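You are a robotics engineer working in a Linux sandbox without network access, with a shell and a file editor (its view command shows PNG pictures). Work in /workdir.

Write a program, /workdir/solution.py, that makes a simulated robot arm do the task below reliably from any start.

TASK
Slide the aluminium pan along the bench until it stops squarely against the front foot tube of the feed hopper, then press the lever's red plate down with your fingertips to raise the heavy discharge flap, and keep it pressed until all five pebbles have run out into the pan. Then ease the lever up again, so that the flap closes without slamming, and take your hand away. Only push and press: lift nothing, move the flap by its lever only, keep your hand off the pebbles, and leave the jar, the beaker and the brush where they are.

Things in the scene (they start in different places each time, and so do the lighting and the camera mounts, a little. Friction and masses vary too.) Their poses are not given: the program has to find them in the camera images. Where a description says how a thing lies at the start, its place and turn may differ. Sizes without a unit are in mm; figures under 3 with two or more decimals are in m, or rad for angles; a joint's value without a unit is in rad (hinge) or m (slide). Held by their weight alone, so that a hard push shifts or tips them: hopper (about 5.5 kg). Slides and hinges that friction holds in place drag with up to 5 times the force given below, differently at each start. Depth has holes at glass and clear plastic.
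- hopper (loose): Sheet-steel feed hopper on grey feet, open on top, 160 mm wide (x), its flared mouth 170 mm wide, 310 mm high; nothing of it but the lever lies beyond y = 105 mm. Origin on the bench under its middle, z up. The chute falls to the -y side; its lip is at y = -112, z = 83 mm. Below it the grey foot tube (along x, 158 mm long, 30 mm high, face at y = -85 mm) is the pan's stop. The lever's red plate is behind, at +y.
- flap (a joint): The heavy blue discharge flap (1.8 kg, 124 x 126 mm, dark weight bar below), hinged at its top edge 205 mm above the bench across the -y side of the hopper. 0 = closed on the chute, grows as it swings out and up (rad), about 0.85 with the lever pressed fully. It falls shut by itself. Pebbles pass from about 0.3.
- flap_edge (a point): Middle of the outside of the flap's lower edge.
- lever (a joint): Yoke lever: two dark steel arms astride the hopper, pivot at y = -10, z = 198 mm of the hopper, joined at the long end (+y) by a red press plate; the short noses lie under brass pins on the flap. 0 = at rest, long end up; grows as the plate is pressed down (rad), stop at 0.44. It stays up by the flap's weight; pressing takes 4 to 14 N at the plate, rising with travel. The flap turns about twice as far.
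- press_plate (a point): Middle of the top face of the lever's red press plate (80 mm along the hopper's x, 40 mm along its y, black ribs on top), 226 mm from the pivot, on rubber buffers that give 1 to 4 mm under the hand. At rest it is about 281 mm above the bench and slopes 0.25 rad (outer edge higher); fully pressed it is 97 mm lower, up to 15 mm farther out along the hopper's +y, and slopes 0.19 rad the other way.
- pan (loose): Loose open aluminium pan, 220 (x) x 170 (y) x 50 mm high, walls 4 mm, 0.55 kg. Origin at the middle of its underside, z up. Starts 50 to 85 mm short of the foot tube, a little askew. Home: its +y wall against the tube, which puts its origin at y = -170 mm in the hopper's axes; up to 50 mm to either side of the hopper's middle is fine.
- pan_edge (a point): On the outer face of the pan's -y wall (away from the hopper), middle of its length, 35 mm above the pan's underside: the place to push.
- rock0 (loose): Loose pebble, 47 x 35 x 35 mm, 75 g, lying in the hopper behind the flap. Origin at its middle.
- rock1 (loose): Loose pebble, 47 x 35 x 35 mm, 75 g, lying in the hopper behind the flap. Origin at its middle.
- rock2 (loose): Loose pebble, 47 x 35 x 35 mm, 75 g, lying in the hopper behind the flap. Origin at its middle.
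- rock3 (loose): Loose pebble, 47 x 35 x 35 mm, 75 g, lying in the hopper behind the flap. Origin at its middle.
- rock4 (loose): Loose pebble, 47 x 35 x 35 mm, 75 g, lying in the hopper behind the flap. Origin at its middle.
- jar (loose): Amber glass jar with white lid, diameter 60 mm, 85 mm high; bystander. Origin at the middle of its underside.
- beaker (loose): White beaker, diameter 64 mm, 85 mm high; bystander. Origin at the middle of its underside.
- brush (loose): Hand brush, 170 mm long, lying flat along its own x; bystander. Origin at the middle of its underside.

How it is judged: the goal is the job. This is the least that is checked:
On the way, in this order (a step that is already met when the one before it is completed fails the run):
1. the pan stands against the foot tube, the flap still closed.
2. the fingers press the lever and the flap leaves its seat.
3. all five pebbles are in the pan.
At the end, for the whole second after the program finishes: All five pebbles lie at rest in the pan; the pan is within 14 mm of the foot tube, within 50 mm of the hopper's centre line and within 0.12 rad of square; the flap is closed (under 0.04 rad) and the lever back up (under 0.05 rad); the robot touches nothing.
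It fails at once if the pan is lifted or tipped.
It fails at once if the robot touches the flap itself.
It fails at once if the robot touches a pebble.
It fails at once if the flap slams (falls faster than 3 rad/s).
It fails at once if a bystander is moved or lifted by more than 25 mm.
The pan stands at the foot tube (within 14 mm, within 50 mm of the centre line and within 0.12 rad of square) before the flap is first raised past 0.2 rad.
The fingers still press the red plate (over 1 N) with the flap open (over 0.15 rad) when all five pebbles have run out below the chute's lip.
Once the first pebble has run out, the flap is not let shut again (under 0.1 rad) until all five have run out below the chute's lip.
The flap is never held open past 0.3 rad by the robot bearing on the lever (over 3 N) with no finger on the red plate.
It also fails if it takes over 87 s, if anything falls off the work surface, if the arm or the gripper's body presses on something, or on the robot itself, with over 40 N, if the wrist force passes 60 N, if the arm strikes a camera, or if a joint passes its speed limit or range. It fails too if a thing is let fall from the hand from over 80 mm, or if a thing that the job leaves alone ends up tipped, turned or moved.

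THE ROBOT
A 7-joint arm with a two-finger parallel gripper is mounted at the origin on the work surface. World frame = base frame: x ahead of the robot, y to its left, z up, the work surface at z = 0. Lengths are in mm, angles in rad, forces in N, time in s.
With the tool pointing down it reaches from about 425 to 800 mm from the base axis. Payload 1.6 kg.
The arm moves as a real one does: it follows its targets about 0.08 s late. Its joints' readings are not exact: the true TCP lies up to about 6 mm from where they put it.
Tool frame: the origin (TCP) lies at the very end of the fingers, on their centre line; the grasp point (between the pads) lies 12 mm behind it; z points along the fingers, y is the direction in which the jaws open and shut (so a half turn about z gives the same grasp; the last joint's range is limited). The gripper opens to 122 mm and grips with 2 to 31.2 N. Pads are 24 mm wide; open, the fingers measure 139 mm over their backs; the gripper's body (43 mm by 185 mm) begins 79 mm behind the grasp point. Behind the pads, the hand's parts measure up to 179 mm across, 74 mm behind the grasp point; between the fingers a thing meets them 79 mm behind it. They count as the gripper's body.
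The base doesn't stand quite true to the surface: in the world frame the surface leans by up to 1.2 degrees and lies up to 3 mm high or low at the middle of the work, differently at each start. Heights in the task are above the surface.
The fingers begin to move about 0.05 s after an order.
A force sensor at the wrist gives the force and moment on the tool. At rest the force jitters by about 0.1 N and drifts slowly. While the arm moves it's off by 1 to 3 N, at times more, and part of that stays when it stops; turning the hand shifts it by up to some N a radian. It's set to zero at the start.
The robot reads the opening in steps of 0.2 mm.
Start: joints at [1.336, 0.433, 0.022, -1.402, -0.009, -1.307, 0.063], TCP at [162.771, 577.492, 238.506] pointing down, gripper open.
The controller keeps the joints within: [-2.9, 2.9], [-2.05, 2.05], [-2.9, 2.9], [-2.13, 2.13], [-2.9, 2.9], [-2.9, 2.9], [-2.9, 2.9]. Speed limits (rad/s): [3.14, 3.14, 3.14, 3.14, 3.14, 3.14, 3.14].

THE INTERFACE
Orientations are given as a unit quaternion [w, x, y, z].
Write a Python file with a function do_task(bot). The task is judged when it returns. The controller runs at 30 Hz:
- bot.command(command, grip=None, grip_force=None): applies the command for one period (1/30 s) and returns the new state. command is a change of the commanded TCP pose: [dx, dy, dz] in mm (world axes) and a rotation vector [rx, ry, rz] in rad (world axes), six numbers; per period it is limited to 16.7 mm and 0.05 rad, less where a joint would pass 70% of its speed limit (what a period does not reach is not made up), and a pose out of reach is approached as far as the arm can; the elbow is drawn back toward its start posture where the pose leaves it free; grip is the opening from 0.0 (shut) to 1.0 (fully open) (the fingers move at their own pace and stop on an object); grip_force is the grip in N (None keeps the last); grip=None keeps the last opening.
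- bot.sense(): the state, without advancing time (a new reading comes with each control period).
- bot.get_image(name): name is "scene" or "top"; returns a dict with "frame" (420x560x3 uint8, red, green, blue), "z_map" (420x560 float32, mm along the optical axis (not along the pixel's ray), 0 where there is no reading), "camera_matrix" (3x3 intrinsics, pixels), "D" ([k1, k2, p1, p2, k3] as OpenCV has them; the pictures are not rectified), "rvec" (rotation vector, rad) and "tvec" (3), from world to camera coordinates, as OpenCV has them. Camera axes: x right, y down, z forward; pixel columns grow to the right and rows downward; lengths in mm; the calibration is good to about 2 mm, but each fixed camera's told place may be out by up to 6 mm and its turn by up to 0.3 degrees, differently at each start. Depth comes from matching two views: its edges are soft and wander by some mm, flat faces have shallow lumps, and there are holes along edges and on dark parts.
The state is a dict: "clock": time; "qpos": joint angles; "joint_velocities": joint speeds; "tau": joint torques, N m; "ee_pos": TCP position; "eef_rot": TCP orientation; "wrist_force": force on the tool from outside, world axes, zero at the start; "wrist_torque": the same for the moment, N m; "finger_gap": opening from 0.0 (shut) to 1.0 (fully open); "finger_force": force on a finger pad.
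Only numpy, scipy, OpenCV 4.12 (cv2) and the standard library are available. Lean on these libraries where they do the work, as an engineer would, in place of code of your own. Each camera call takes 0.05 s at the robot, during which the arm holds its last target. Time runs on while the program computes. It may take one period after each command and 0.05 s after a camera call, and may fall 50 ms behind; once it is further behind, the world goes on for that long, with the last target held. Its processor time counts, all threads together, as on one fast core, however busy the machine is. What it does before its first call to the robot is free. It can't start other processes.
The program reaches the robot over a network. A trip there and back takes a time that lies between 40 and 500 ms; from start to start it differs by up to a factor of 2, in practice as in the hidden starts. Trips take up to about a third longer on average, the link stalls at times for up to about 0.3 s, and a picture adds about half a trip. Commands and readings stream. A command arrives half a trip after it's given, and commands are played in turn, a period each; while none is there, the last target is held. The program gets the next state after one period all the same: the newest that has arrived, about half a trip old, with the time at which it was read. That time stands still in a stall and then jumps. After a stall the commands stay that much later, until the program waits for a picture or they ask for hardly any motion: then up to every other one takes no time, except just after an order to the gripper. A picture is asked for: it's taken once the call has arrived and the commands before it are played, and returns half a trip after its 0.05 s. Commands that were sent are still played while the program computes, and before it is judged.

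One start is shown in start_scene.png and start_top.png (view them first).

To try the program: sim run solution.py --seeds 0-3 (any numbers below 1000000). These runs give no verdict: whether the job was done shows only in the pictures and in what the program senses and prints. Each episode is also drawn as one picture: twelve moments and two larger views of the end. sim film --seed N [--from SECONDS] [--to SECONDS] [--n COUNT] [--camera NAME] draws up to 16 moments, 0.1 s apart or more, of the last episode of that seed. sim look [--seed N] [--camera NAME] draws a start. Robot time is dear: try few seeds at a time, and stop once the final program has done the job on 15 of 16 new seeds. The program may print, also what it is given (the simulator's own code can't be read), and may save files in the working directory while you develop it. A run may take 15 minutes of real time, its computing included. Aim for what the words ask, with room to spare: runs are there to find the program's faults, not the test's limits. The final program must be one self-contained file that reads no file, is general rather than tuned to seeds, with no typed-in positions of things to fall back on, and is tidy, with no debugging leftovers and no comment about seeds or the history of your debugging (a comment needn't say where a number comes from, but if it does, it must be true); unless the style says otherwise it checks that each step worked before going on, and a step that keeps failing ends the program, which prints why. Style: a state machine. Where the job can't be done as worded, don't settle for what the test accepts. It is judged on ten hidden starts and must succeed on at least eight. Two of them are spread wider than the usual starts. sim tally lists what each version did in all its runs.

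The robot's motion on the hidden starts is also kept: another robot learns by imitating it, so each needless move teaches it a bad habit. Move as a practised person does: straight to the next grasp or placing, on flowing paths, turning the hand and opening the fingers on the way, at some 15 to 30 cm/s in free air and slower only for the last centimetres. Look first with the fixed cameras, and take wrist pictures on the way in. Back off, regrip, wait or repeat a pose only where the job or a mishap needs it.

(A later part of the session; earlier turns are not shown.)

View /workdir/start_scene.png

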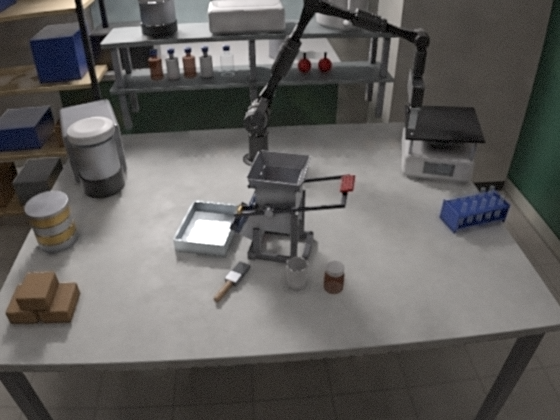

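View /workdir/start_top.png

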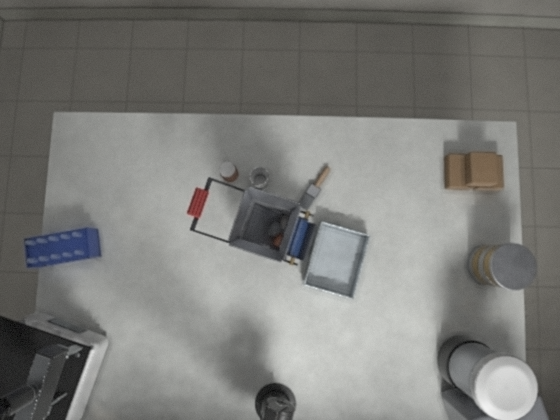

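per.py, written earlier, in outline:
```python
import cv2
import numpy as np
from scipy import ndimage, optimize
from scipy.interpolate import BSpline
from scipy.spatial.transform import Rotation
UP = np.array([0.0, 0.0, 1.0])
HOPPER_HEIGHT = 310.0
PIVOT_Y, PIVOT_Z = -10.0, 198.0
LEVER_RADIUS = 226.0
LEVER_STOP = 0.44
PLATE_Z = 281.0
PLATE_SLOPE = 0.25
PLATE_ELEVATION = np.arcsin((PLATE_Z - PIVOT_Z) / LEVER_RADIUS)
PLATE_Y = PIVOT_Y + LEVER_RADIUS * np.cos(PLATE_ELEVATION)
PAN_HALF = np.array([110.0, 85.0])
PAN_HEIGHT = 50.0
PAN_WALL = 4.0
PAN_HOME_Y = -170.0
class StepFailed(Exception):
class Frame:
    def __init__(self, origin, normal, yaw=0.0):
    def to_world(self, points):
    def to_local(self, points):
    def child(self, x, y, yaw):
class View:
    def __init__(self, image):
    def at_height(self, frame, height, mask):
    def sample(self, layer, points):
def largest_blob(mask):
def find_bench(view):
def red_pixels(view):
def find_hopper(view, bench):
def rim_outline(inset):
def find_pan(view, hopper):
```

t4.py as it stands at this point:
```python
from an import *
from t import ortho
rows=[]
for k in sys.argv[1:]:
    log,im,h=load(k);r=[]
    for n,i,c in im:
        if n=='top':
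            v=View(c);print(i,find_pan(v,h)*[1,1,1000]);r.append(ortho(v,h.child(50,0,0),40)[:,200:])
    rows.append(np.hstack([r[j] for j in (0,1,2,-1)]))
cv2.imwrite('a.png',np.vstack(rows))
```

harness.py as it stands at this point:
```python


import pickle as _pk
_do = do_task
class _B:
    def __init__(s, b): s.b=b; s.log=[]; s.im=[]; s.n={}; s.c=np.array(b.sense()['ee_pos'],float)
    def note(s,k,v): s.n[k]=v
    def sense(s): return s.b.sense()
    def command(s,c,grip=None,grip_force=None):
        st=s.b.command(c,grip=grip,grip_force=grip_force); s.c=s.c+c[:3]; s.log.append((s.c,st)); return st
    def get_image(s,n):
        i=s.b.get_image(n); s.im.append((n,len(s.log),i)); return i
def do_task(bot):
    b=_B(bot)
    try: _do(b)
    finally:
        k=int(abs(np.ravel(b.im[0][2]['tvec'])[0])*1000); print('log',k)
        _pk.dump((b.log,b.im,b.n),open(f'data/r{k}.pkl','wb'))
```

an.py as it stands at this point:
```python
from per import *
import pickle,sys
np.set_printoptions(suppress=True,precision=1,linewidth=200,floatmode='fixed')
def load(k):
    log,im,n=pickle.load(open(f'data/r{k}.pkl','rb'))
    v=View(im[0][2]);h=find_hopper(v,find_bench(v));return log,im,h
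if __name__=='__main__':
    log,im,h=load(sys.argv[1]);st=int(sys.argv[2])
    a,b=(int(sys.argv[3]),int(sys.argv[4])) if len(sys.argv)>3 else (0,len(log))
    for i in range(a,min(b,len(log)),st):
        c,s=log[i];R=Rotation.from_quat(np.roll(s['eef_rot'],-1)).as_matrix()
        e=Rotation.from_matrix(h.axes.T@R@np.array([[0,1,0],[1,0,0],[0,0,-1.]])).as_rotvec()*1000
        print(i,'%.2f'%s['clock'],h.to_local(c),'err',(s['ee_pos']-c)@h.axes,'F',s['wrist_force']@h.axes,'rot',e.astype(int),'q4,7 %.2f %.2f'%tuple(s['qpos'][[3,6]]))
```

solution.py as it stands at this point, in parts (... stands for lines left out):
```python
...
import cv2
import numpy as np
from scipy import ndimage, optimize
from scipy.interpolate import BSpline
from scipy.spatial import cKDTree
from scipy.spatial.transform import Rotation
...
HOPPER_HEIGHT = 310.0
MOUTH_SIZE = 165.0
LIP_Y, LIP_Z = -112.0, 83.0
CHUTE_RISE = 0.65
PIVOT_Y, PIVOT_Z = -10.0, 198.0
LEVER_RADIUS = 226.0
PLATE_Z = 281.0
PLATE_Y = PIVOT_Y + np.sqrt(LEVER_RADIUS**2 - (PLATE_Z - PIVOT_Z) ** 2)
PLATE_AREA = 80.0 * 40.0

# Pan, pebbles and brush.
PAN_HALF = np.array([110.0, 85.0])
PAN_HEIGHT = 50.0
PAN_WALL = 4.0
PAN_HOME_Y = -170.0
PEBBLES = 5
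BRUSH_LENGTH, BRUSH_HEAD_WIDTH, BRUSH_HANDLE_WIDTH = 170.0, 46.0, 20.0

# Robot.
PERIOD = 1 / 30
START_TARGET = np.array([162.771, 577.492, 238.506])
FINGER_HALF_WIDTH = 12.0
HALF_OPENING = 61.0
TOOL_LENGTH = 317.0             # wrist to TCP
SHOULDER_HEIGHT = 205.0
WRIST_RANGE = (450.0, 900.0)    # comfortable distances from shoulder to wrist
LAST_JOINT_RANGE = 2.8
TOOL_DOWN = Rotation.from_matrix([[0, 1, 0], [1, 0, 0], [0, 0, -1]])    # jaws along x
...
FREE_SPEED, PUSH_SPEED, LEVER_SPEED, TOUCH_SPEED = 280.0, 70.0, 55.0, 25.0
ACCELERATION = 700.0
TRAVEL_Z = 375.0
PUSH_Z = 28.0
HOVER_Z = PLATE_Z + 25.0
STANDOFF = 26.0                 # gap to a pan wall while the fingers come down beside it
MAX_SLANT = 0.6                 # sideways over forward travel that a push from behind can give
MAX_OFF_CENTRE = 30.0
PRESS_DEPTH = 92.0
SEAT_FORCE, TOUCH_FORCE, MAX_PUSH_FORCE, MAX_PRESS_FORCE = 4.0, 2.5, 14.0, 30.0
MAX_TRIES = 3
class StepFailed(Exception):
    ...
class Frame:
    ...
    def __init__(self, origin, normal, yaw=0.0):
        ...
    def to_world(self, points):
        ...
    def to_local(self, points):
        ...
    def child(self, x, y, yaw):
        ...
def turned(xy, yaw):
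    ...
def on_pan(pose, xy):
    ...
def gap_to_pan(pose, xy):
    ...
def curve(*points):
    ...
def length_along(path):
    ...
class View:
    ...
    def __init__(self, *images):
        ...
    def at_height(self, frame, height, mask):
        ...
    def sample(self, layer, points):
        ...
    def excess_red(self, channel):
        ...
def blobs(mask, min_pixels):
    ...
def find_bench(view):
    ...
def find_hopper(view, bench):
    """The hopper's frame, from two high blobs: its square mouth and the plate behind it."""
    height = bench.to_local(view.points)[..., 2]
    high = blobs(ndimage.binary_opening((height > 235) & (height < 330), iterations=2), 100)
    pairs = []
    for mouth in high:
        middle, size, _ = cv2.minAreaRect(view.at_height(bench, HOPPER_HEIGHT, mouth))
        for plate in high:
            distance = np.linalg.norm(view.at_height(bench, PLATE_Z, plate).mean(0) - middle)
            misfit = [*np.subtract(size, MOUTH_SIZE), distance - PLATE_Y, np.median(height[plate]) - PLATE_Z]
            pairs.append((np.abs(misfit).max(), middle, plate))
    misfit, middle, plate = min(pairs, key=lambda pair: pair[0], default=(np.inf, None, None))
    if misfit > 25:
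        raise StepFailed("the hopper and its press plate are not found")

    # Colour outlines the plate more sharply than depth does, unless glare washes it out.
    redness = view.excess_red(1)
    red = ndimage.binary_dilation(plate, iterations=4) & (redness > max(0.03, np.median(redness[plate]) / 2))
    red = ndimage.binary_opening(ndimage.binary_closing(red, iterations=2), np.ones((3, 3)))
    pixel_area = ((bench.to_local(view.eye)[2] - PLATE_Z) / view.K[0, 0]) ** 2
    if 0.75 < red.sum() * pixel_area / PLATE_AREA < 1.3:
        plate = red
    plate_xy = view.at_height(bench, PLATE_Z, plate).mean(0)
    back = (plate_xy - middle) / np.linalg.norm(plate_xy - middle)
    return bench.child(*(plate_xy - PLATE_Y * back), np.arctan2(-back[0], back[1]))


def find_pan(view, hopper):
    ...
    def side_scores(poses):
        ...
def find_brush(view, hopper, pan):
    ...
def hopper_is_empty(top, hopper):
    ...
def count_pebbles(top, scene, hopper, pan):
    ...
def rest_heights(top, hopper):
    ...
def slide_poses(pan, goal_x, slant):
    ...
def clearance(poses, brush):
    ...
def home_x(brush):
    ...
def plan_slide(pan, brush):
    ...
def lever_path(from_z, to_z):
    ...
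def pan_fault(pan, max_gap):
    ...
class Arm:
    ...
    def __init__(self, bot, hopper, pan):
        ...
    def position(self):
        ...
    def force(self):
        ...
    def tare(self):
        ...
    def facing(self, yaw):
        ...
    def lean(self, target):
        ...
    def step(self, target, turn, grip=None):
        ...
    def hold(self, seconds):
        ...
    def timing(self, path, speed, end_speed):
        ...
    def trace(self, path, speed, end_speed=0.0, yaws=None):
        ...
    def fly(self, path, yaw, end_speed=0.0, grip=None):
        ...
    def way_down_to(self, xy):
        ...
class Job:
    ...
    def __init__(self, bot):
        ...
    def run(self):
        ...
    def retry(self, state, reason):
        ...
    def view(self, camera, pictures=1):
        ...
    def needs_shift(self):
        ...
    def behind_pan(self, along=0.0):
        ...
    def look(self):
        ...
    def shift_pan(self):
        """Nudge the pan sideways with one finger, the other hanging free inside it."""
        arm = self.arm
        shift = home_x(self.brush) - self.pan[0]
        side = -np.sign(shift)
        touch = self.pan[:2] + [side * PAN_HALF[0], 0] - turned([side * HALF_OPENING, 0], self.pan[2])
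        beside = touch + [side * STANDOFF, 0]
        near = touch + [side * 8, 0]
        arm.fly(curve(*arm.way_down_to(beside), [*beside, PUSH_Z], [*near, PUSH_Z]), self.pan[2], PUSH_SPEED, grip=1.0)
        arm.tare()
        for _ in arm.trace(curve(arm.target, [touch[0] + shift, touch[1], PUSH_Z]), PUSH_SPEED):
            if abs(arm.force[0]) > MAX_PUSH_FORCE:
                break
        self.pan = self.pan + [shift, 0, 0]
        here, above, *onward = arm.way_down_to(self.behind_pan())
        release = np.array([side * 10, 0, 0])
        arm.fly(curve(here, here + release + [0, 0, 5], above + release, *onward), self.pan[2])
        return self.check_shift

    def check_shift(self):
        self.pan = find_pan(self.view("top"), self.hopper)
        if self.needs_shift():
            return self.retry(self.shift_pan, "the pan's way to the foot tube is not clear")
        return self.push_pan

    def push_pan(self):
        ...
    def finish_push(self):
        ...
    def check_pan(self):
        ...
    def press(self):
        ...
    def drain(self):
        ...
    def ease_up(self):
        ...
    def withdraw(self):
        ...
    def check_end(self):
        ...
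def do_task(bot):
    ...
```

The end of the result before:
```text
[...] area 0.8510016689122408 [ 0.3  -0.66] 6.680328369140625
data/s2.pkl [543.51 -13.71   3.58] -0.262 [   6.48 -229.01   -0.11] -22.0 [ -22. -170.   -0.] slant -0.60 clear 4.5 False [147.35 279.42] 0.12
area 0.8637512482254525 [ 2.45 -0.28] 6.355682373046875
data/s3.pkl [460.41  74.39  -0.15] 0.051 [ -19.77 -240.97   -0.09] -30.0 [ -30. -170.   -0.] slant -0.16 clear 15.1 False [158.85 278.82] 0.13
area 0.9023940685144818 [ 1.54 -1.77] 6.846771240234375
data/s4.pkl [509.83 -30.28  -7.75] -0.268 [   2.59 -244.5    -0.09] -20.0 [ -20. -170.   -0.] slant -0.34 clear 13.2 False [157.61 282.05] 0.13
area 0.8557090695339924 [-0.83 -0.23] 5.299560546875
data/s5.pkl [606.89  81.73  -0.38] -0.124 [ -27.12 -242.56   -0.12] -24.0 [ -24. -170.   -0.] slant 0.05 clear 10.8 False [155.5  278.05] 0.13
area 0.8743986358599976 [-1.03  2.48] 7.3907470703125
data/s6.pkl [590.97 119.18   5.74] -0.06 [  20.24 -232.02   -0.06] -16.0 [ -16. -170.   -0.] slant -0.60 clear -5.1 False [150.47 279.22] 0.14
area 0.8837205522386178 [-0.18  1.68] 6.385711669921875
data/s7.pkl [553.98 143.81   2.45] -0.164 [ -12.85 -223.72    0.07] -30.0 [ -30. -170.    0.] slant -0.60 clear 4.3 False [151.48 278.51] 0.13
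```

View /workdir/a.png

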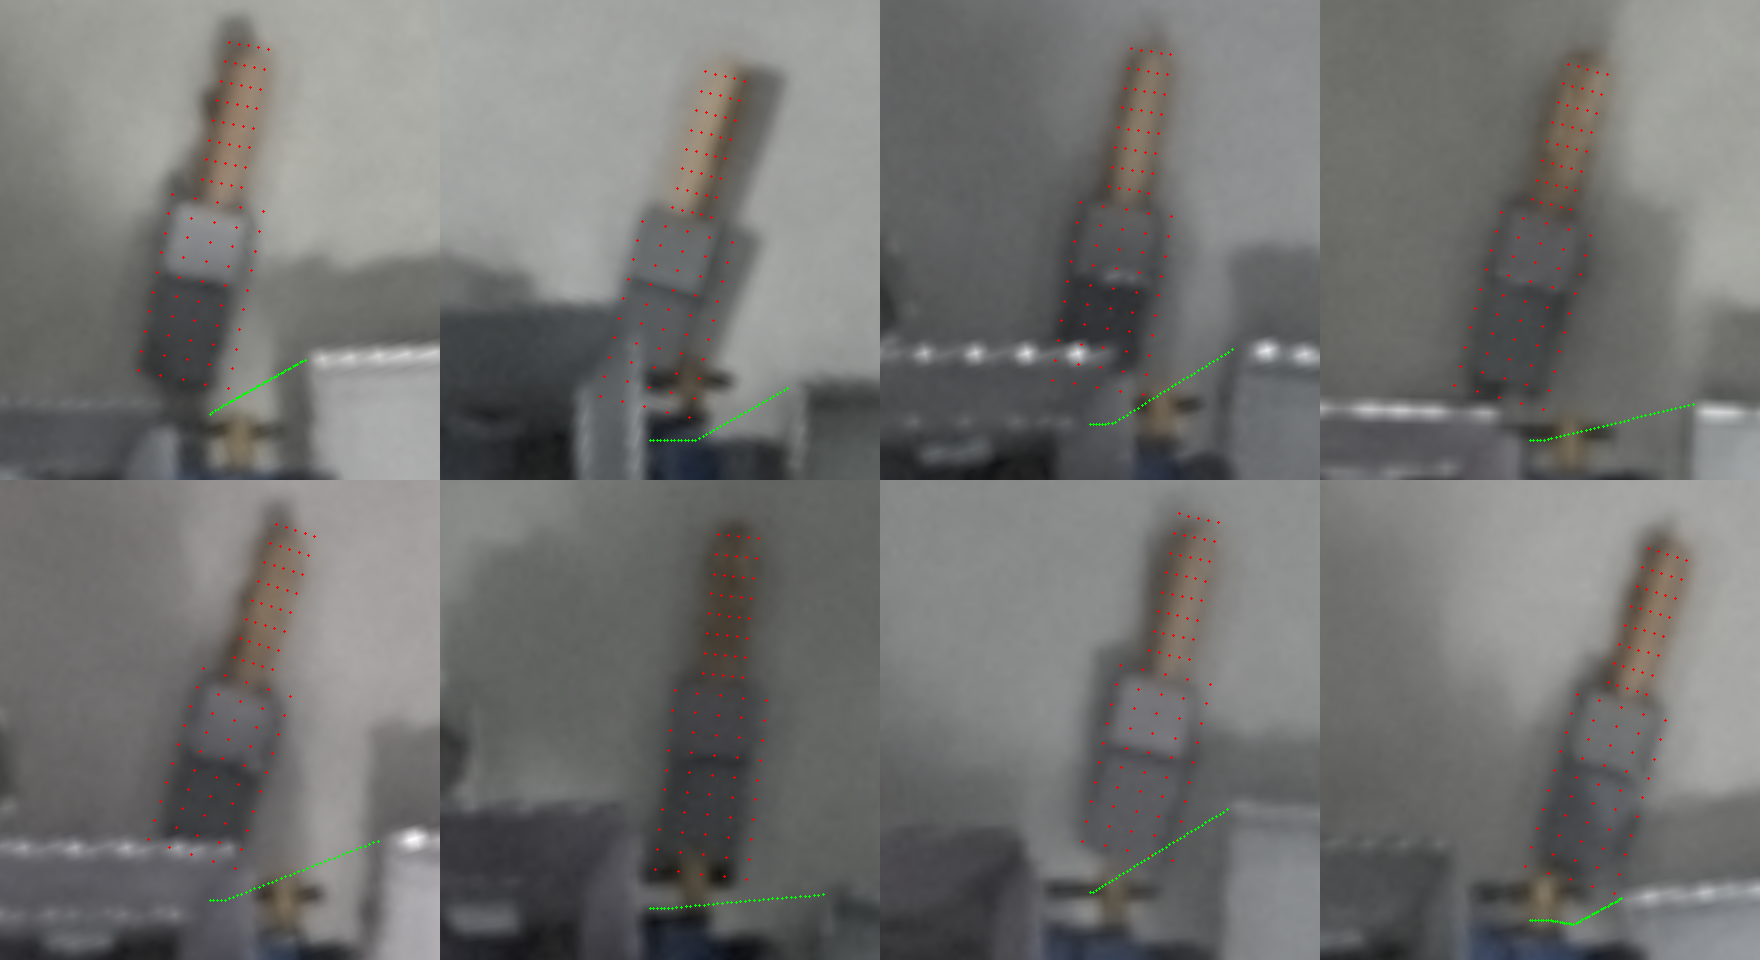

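```bash
cd /workdir; sed -i 's/170.0, 46.0, 20.0/170.0, 42.0, 20.0/; s/if 0.75 < red.sum/if 0.72 < red.sum/' solution.py
sed -i "s/s.c=np.array(b.sense()\['ee_pos'\],float)/s.c=START_TARGET.copy()/" harness.py
cat >> harness.py <<'E'
np.set_printoptions(suppress=True,precision=2)
def _wrap(n):
    f=getattr(Job,n)
    def g(s):
        r=f(s); a=s.arm
        print('  %-12s t=%.1f i=%d'%(n,a.state['clock'],len(s.bot.log)),'pos',a.position.round(0),'F',a.force.round(1),'pan',s.pan, ('goal',plan_slide(s.pan,s.brush)[-1,0].round()) if n in('look','check_shift') else round(s.touch_z) if n=='press' else '')
        return r
    g.__name__=n; setattr(Job,n,g)
for _n in ('look','shift_pan','check_shift','push_pan','check_pan','press','drain','ease_up','check_end'): _wrap(_n)
E
sed -i 's/^from per import/from solution import/; s/v=View(im\[0\]\[2\])/v=View(*[c for n,i,c in im[:3]])/' an.py
cat > t4.py <<'E'
from an import *
def ortho(v,f,z):
    Y,X=np.meshgrid(np.arange(0,-340,-1.),np.arange(290,-170,-1.))
    P=f.to_world(np.dstack([X,Y,X*0+z]))
    return np.clip(np.dstack([v.sample(v.rgb[...,k],P) for k in (2,1,0)])*1.25,0,255).astype(np.uint8)
def crop(v,h,p,w,s):
    uv=cv2.projectPoints(h.to_world([p]),v.rvec,v.tvec,v.K,v.D)[0].ravel()
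    return cv2.resize(cv2.getRectSubPix(np.clip(v.rgb*1.25,0,255).astype(np.uint8),(w,460//s),tuple(uv)),None,fx=s,fy=s,interpolation=2)[...,::-1]
rows=[]
for k in sys.argv[1:]:
    log,im,h=load(k)
    T=[c for n,i,c in im if n=='top'];S=[c for n,i,c in im if n=='scene']
    a,b=ortho(View(T[0]),h,20),ortho(View(T[-1]),h,20)
    r=np.hstack([a,b,np.clip(128+2*(b.astype(int)-a),0,255).astype(np.uint8),crop(View(S[0]),h,[0,0,150],230,2),crop(View(T[-2]),h,[0,215,200],80,4)])
    cv2.putText(r,k,(5,20),0,.7,(0,255,255),2);rows.append(r)
cv2.imwrite('a.png',np.vstack(rows))
E
cat solution.py harness.py > dev.py; sim run dev.py --seeds 0,2,6,7
```

```text
seed 0: ran (17.67 s, 0.23 s of it while the program computed)
  peaks (forces smoothed over 0.04 s; joint_speed as a share of its limit): {'wrist_N': 11.53, 'joint_speed': 0.24}
  printed:
      look         t=0.5 i=0 pos [-469.  339.  223.] F [-0.1  0.2  0.8] pan [  14.98 -224.13    0.06] ('goal', np.float64(-17.0))
      push_pan     t=6.9 i=192 pos [   6. -268.   29.] F [ 1.4 -5.7 -1.5] pan [  14.98 -224.13    0.06] 
      check_pan    t=10.2 i=290 pos [ -3. 202. 321.] F [-1.1  1.1  0.6] pan [ -12.   -170.98   -0.  ] 
      press        t=12.7 i=358 pos [  1. 216. 198.] F [-2.5 -2.5 10.9] pan [ -12.   -170.98   -0.  ] 279
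    True
      drain        t=13.0 i=367 pos [  1. 216. 193.] F [-2.2 -1.9 10.3] pan [ -12.   -170.98   -0.  ] 
      ease_up      t=15.3 i=431 pos [ -1. 199. 282.] F [-0.6 -0.  -0.5] pan [ -12.   -170.98   -0.  ] 
    [ -13.9  -171.19   -0.  ] [-0.6   0.61]
      check_end    t=16.1 i=453 pos [ -1. 236. 359.] F [0.4 0.2 0.9] pan [ -13.9  -171.19   -0.  ] 
    log 2726
seed 2: ran (18.63 s, 0.17 s of it while the program computed)
  peaks (forces smoothed over 0.04 s; joint_speed as a share of its limit): {'wrist_N': 14.09, 'joint_speed': 0.23}
  printed:
      look         t=0.6 i=0 pos [-521.  476.  220.] F [-0.   0.   0.6] pan [   4.66 -228.36   -0.11] ('goal', np.float64(-24.0))
      push_pan     t=7.5 i=205 pos [  -1. -267.   28.] F [ 1.4 -7.2 -1.1] pan [   4.66 -228.36   -0.11] 
      check_pan    t=10.7 i=303 pos [ -3. 202. 327.] F [0.5 2.2 1.5] pan [ -20.   -170.99   -0.  ] 
      press        t=13.3 i=374 pos [  0. 217. 195.] F [-2.9  0.4 11.6] pan [ -20.   -170.99   -0.  ] 274
    True
      drain        t=13.6 i=383 pos [  0. 217. 189.] F [-2.7 -0.2 11.5] pan [ -20.   -170.99   -0.  ] 
      ease_up      t=16.1 i=447 pos [  1. 203. 273.] F [0.3 0.9 3.5] pan [ -20.   -170.99   -0.  ] 
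    [ -19.17 -172.72   -0.02] [ 5.78 -1.26]
      check_end    t=16.8 i=469 pos [  2. 228. 347.] F [-0.1 -0.3 -0.3] pan [ -19.17 -172.72   -0.02] 
    log 13259
seed 6: ran (21.25 s, 0.18 s of it while the program computed)
  peaks (forces smoothed over 0.04 s; joint_speed as a share of its limit): {'wrist_N': 14.85, 'joint_speed': 0.26}
  printed:
      look         t=0.6 i=0 pos [-468.  429.  221.] F [0.3 0.  0.8] pan [  24.02 -230.5    -0.04] ('goal', np.float64(-12.0))
      shift_pan    t=7.3 i=201 pos [ -15. -354.   86.] F [-0.7 -0.7  2.4] pan [ -12.   -230.5    -0.04] 
      check_shift  t=7.3 i=201 pos [ -15. -354.   86.] F [-0.7 -0.7  2.4] pan [ -11.49 -227.3    -0.05] ('goal', np.float64(-12.0))
      push_pan     t=10.0 i=272 pos [ -12. -259.   29.] F [ 1.4 -6.1 -0.9] pan [ -11.49 -227.3    -0.05] 
      check_pan    t=13.3 i=370 pos [ -3. 202. 330.] F [-1.2  0.3 -0.3] pan [ -15.64 -169.63   -0.01] 
      press        t=15.9 i=440 pos [  1. 216. 210.] F [-2.8 -2.3 13.4] pan [ -15.64 -169.63   -0.01] 276
    True
      drain        t=16.2 i=449 pos [  1. 217. 194.] F [-3.3 -1.6 13.5] pan [ -15.64 -169.63   -0.01] 
      ease_up      t=18.8 i=513 pos [  1. 203. 273.] F [-0.2 -0.   6.5] pan [ -15.64 -169.63   -0.01] 
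    [ -16.   -177.01    0.  ] [ -0.   206.36]
      check_end    t=19.5 i=535 pos [  3. 221. 345.] F [ 0.  -0.9  1.1] pan [ -16.   -177.01    0.  ] 
    log 12210
seed 7: ran (20.34 s, 0.18 s of it while the program computed)
  peaks (forces smoothed over 0.04 s; joint_speed as a share of its limit): {'wrist_N': 14.66, 'joint_speed': 0.24}
  printed:
      look         t=0.6 i=0 pos [-455.  366.  231.] F [0.  0.  0.1] pan [ -12.94 -223.54    0.07] ('goal', np.float64(-30.0))
      shift_pan    t=6.8 i=185 pos [ -18. -348.   76.] F [ 0.4 -2.  -0.6] pan [ -30.   -223.54    0.07] 
      check_shift  t=6.8 i=185 pos [ -18. -348.   76.] F [ 0.4 -2.  -0.6] pan [ -28.17 -224.01    0.07] ('goal', np.float64(-30.0))
      push_pan     t=9.3 i=252 pos [ -29. -261.   29.] F [ 0.9 -8.5 -2.8] pan [ -28.17 -224.01    0.07] 
      check_pan    t=12.5 i=350 pos [ -2. 192. 339.] F [-0.  -1.  -1.7] pan [ -30.07 -171.53   -0.03] 
      press        t=15.2 i=419 pos [  1. 216. 200.] F [-2.9 -2.6 13.6] pan [ -30.07 -171.53   -0.03] 278
    True
      drain        t=15.5 i=428 pos [  1. 216. 193.] F [-3.3 -2.5 13.2] pan [ -30.07 -171.53   -0.03] 
      ease_up      t=18.0 i=492 pos [  1. 202. 277.] F [ 1.6 -0.7  4.3] pan [ -30.07 -171.53   -0.03] 
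    [ -30.82 -173.85   -0.03] [ -2.82 214.88]
      check_end    t=18.7 i=514 pos [  2. 233. 356.] F [-0.4 -0.4  0. ] pan [ -30.82 -173.85   -0.03] 
    log 5937
seed 0 drawn, picture: /workdir/pics/film_14_0.png
seed 2 drawn, picture: /workdir/pics/film_14_2.png
seed 6 drawn, picture: /workdir/pics/film_14_6.png
seed 7 drawn, picture: /workdir/pics/film_14_7.png
4 run
```

```bash
cd /workdir; python3 t4.py 2726 13259 12210 5937; python3 an.py 12210 4 90 380
```

View /workdir/a.png

```text
90 3.61 [   8.7 -122.6  341.0] err [-63.2  70.1  34.4] F [-0.5 -0.5  2.5] rot [  7 -14 -62] q4,7 -1.23 -1.30
94 3.73 [  28.4 -145.6  319.6] err [-61.0  67.3  49.7] F [ 0.1 -0.5  0.5] rot [  7 -13 -57] q4,7 -1.20 -1.37
98 3.88 [  45.7 -165.7  293.7] err [-53.8  59.2  63.3] F [-0.2  0.2  1.4] rot [  6 -13 -51] q4,7 -1.17 -1.43
102 4.02 [  60.7 -183.2  264.7] err [-46.2  50.8  73.3] F [-0.2 -0.8  0.5] rot [  6 -13 -46] q4,7 -1.15 -1.48
106 4.15 [  73.5 -198.2  233.2] err [-40.1  44.1  81.4] F [0.7 0.6 0.0] rot [  5 -12 -42] q4,7 -1.15 -1.52
110 4.28 [  84.0 -210.4  199.8] err [-31.8  37.3  90.2] F [0.6 1.8 1.3] rot [  5 -19 -40] q4,7 -1.15 -1.56
114 4.42 [  91.8 -219.5  164.7] err [-24.4  30.0  95.8] F [-1.6  1.6  0.5] rot [  6 -21 -38] q4,7 -1.16 -1.58
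118 4.54 [  96.7 -225.3  128.4] err [-17.9  22.2 102.0] F [-1.4 -0.5  1.8] rot [  6 -20 -39] q4,7 -1.18 -1.60
122 4.67 [  98.9 -227.7   91.5] err [-10.1  12.2 104.9] F [-0.2 -0.3  2.5] rot [  6 -20 -40] q4,7 -1.20 -1.62
126 4.82 [  99.1 -228.0   59.6] err [-2.9  1.4 98.9] F [0.9 0.1 1.5] rot [  5 -20 -44] q4,7 -1.23 -1.63
130 4.95 [  97.2 -228.0   38.3] err [ 3.2 -2.6 83.5] F [-0.3  0.4  1.2] rot [  5 -20 -44] q4,7 -1.27 -1.63
134 5.08 [  89.1 -228.0   29.1] err [12.6 -3.8 56.5] F [ 1.1 -0.5  0.5] rot [  5 -18 -44] q4,7 -1.30 -1.64
138 5.21 [  78.8 -228.0   28.0] err [22.8 -3.4 31.7] F [-0.3 -0.2  0.2] rot [  6 -18 -43] q4,7 -1.33 -1.64
142 5.35 [  69.8 -228.0   28.0] err [27.9 -3.4 13.1] F [ 1.1  0.0 -0.1] rot [  5 -19 -43] q4,7 -1.36 -1.63
146 5.47 [  60.7 -228.0   28.0] err [26.1 -2.2  0.1] F [ 1.8 -0.7  1.1] rot [  5 -10 -44] q4,7 -1.40 -1.63
150 5.62 [  51.7 -228.0   28.0] err [22.0 -0.8 -3.8] F [0.3 0.5 1.5] rot [  6   0 -44] q4,7 -1.43 -1.63
154 5.75 [  42.7 -228.0   28.0] err [24.0 -0.0 -2.1] F [-0.7  0.3  1.1] rot [  6  -7 -43] q4,7 -1.46 -1.63
158 5.88 [  37.1 -228.0   28.0] err [20.5  0.9 -0.8] F [ 1.3  0.1 -0.1] rot [  6  -8 -42] q4,7 -1.50 -1.63
162 6.02 [  41.8 -228.1   33.6] err [ 6.4  1.7 -5.7] F [ 0.2 -0.6  0.1] rot [  6  -8 -42] q4,7 -1.52 -1.63
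166 6.15 [  45.1 -229.7   52.6] err [ -5.7   3.8 -24.3] F [-0.1  0.1  0.3] rot [  6  -7 -41] q4,7 -1.55 -1.63
170 6.28 [  41.9 -236.8   76.8] err [ -4.1  11.4 -47.7] F [ 0.0 -0.1  1.5] rot [  6  -5 -40] q4,7 -1.56 -1.63
174 6.42 [  34.2 -249.8   89.3] err [  4.1  23.8 -51.0] F [-0.5  1.1  0.6] rot [  8   6 -42] q4,7 -1.54 -1.62
178 6.55 [  20.6 -274.1   94.6] err [ 22.5  43.3 -31.7] F [ 0.2 -0.8  1.5] rot [  7  -6 -45] q4,7 -1.51 -1.62
182 6.68 [   4.3 -306.5   94.9] err [ 34.4  65.6 -11.6] F [0.5 0.6 1.0] rot [  6  -8 -44] q4,7 -1.51 -1.64
186 6.82 [  -7.8 -332.4   90.3] err [38.7 74.2  4.3] F [1.0 0.7 3.1] rot [  7 -11 -42] q4,7 -1.51 -1.67
190 6.95 [ -14.2 -346.8   78.2] err [30.2 60.4 18.6] F [0.1 1.1 2.7] rot [  8 -11 -40] q4,7 -1.54 -1.72
194 7.08 [ -16.7 -352.5   62.4] err [16.1 32.9 33.2] F [-1.0  0.2  2.1] rot [  7  -7 -44] q4,7 -1.56 -1.77
198 7.22 [ -17.1 -353.4   51.6] err [ 4.3  4.8 37.9] F [-0.1 -1.5 -0.0] rot [  1 -10 -59] q4,7 -1.58 -1.81
202 7.70 [ -17.0 -352.9   47.3] err [0.5 0.9 3.6] F [0.1 0.2 1.4] rot [  7  -8 -43] q4,7 -1.62 -1.84
206 7.83 [ -16.6 -347.2   36.0] err [ 0.6 -5.2 11.8] F [ 0.1 -0.2  1.7] rot [  6  -9 -43] q4,7 -1.62 -1.84
210 7.96 [ -16.0 -334.7   29.1] err [ -1.9 -16.1   7.6] F [ 0.2 -1.6  0.8] rot [  5  -7 -52] q4,7 -1.64 -1.82
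214 8.10 [ -15.5 -324.2   28.0] err [ -1.6 -12.3   0.8] F [-0.5 -1.0  0.3] rot [  7  -5 -53] q4,7 -1.65 -1.80
218 8.23 [ -14.7 -315.0   28.0] err [-0.3 -6.0 -1.8] F [ 0.7 -0.0  0.3] rot [  7  -4 -42] q4,7 -1.66 -1.78
222 8.36 [ -14.0 -305.8   28.0] err [ 0.3 -8.8 -3.3] F [-0.4 -1.4  2.7] rot [  4  -5 -34] q4,7 -1.67 -1.78
226 8.50 [ -13.3 -296.5   28.0] err [ -2.0 -15.7  -3.7] F [-0.2 -1.5  0.5] rot [  2  -3 -41] q4,7 -1.67 -1.76
230 8.63 [ -12.5 -287.3   28.0] err [ -2.2 -11.1  -3.2] F [-0.4 -0.0  0.6] rot [ 10  -2 -29] q4,7 -1.68 -1.76
234 8.77 [ -11.9 -279.2   28.0] err [-1.0 -7.3 -1.5] F [-0.3 -0.7  0.9] rot [  9  -4 -16] q4,7 -1.68 -1.74
238 8.90 [ -11.6 -273.9   28.0] err [-0.1 -4.7 -0.5] F [-0.5 -0.8  0.4] rot [ 7 -7 -8] q4,7 -1.69 -1.74
242 9.03 [ -11.6 -270.3   28.0] err [ 0.2 -3.1 -0.1] F [ 0.1 -0.6  0.7] rot [ 7 -7 -4] q4,7 -1.69 -1.73
246 9.17 [ -11.6 -267.0   28.0] err [ 0.1 -4.1  0.0] F [-0.1 -0.7  0.5] rot [ 7 -7 -5] q4,7 -1.69 -1.72
250 9.30 [ -11.6 -263.7   28.0] err [-0.1 -4.5  0.1] F [ 0.5 -0.9  0.7] rot [ 6 -7 -6] q4,7 -1.69 -1.72
254 9.43 [ -11.6 -260.4   28.0] err [ 0.1 -3.9  0.1] F [ 0.2 -0.8  0.1] rot [ 6 -7 -4] q4,7 -1.70 -1.71
258 9.56 [ -11.6 -257.1   28.0] err [ 0.1 -3.9  0.1] F [ 0.0 -1.1  0.4] rot [ 6 -7 -4] q4,7 -1.70 -1.71
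262 9.70 [ -11.6 -253.8   28.0] err [ 0.2 -5.7  0.2] F [ 0.5 -1.7 -0.2] rot [ 1 -7 -3] q4,7 -1.70 -1.70
266 9.81 [ -11.6 -250.5   28.0] err [ 0.0 -9.0  0.4] F [ 1.4 -3.1 -0.3] rot [-1 -7 -3] q4,7 -1.70 -1.69
270 9.97 [ -11.6 -247.2   28.0] err [ -0.4 -12.3   0.9] F [ 1.6 -5.8 -0.5] rot [-3 -8 -4] q4,7 -1.70 -1.69
274 10.10 [ -11.6 -252.3   28.4] err [-0.3 -7.1  0.9] F [ 2.1 -8.2 -0.0] rot [-6 -9 -4] q4,7 -1.70 -1.69
278 10.22 [ -11.6 -265.4   34.9] err [-0.3  6.1 -5.5] F [ 2.1 -8.2  0.3] rot [-6 -9 -3] q4,7 -1.70 -1.69
282 10.37 [ -11.6 -272.6   53.7] err [ -4.1  13.1 -24.1] F [-1.1 -1.3 -1.0] rot [ 8  1 -5] q4,7 -1.70 -1.70
286 10.48 [ -11.5 -275.1   86.1] err [ -4.1  13.4 -44.7] F [-0.6  1.0 -0.0] rot [17  4  0] q4,7 -1.69 -1.72
290 10.63 [ -11.1 -272.8  123.1] err [ -1.8   5.9 -50.8] F [-0.1 -1.5  2.8] rot [16 -3  0] q4,7 -1.66 -1.72
294 10.77 [ -10.2 -266.3  159.6] err [ -3.9  -1.3 -70.5] F [-0.7 -1.2 -2.0] rot [16  1  1] q4,7 -1.64 -1.72
298 10.90 [  -9.0 -256.8  195.4] err [ -3.2 -11.1 -68.6] F [ 0.4 -1.6  2.9] rot [14 -4  0] q4,7 -1.60 -1.72
302 11.03 [  -7.5 -244.7  230.4] err [ -3.7 -17.7 -69.1] F [-2.0  0.7  2.5] rot [14 -5 -1] q4,7 -1.55 -1.70
306 11.16 [  -5.8 -229.7  264.3] err [ -4.5 -23.2 -67.2] F [1.7 0.0 1.9] rot [14 -4 -1] q4,7 -1.50 -1.68
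310 11.30 [  -4.2 -211.2  296.3] err [ -4.7 -28.6 -62.1] F [-0.7 -1.1  0.8] rot [14 -4  0] q4,7 -1.45 -1.66
314 11.43 [  -2.7 -188.1  325.3] err [ -4.7 -36.3 -57.4] F [-0.4  0.3  1.5] rot [14 -4  0] q4,7 -1.39 -1.63
318 11.56 [  -1.4 -159.2  348.4] err [ -4.5 -47.5 -50.6] F [-0.3 -0.3  2.4] rot [14 -3  0] q4,7 -1.33 -1.59
322 11.70 [  -0.6 -125.3  363.1] err [ -3.8 -56.6 -35.1] F [ 2.2 -0.5  1.1] rot [14 -3  0] q4,7 -1.26 -1.54
326 11.83 [ -0.2 -89.1 370.7] err [ -3.1 -63.5 -20.6] F [ 1.8 -1.6  1.9] rot [13 -4  0] q4,7 -1.21 -1.49
330 11.96 [ -0.1 -52.1 373.9] err [ -3.2 -68.2  -9.3] F [-0.0 -1.9  1.0] rot [14 -6  1] q4,7 -1.17 -1.43
334 12.09 [ -0.0 -15.1 374.9] err [ -4.7 -69.2   0.8] F [-0.1 -0.2  2.6] rot [14 -9  2] q4,7 -1.14 -1.36
338 12.22 [ -0.0  22.0 375.0] err [ -5.7 -69.2   4.5] F [-0.4  0.4  1.3] rot [14 -8  3] q4,7 -1.12 -1.30
342 12.22 [ -0.0  59.1 374.7] err [  -5.7 -106.3    4.8] F [-0.4  0.4  1.3] rot [14 -8  3] q4,7 -1.12 -1.30
346 12.50 [ -0.0  96.2 372.9] err [ -7.1 -65.5   7.8] F [0.6 0.1 1.0] rot [14 -7  9] q4,7 -1.06 -1.17
350 12.63 [ -0.0 132.9 368.0] err [ -7.6 -65.6  12.7] F [ 1.6 -1.4  1.9] rot [14 -7 10] q4,7 -1.02 -1.11
354 12.76 [ -0.0 167.4 356.6] err [ -7.8 -65.8  22.4] F [-1.3 -1.2  2.1] rot [14 -6 10] q4,7 -0.98 -1.06
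358 12.89 [ -0.0 189.4 339.4] err [ -8.0 -51.2  34.7] F [-2.0  0.3  1.2] rot [14 -6 11] q4,7 -0.93 -1.00
362 13.03 [ -0.0 198.1 322.2] err [ -8.8 -23.5  39.3] F [-0.2 -0.4 -0.4] rot [15 -5 12] q4,7 -0.90 -0.95
366 13.17 [ -0.0 200.1 309.6] err [-4.8 -3.7 34.5] F [1.0 1.5 0.7] rot [ 18 -12   9] q4,7 -0.90 -0.93
370 13.57 [ -0.0 200.2 304.5] err [ 0.1 -0.6  2.5] F [-0.2 -0.2  1.0] rot [ 6 -7 -4] q4,7 -0.96 -0.91
374 13.70 [ -0.0 200.2 297.3] err [-0.1 -1.1  7.8] F [-0.4 -0.3  1.4] rot [ 5 -6 -5] q4,7 -0.97 -0.91
378 13.83 [ -0.0 200.2 290.0] err [-0.2 -0.8  7.7] F [ 0.2 -0.3  1.9] rot [ 6 -5 -5] q4,7 -0.98 -0.91
```

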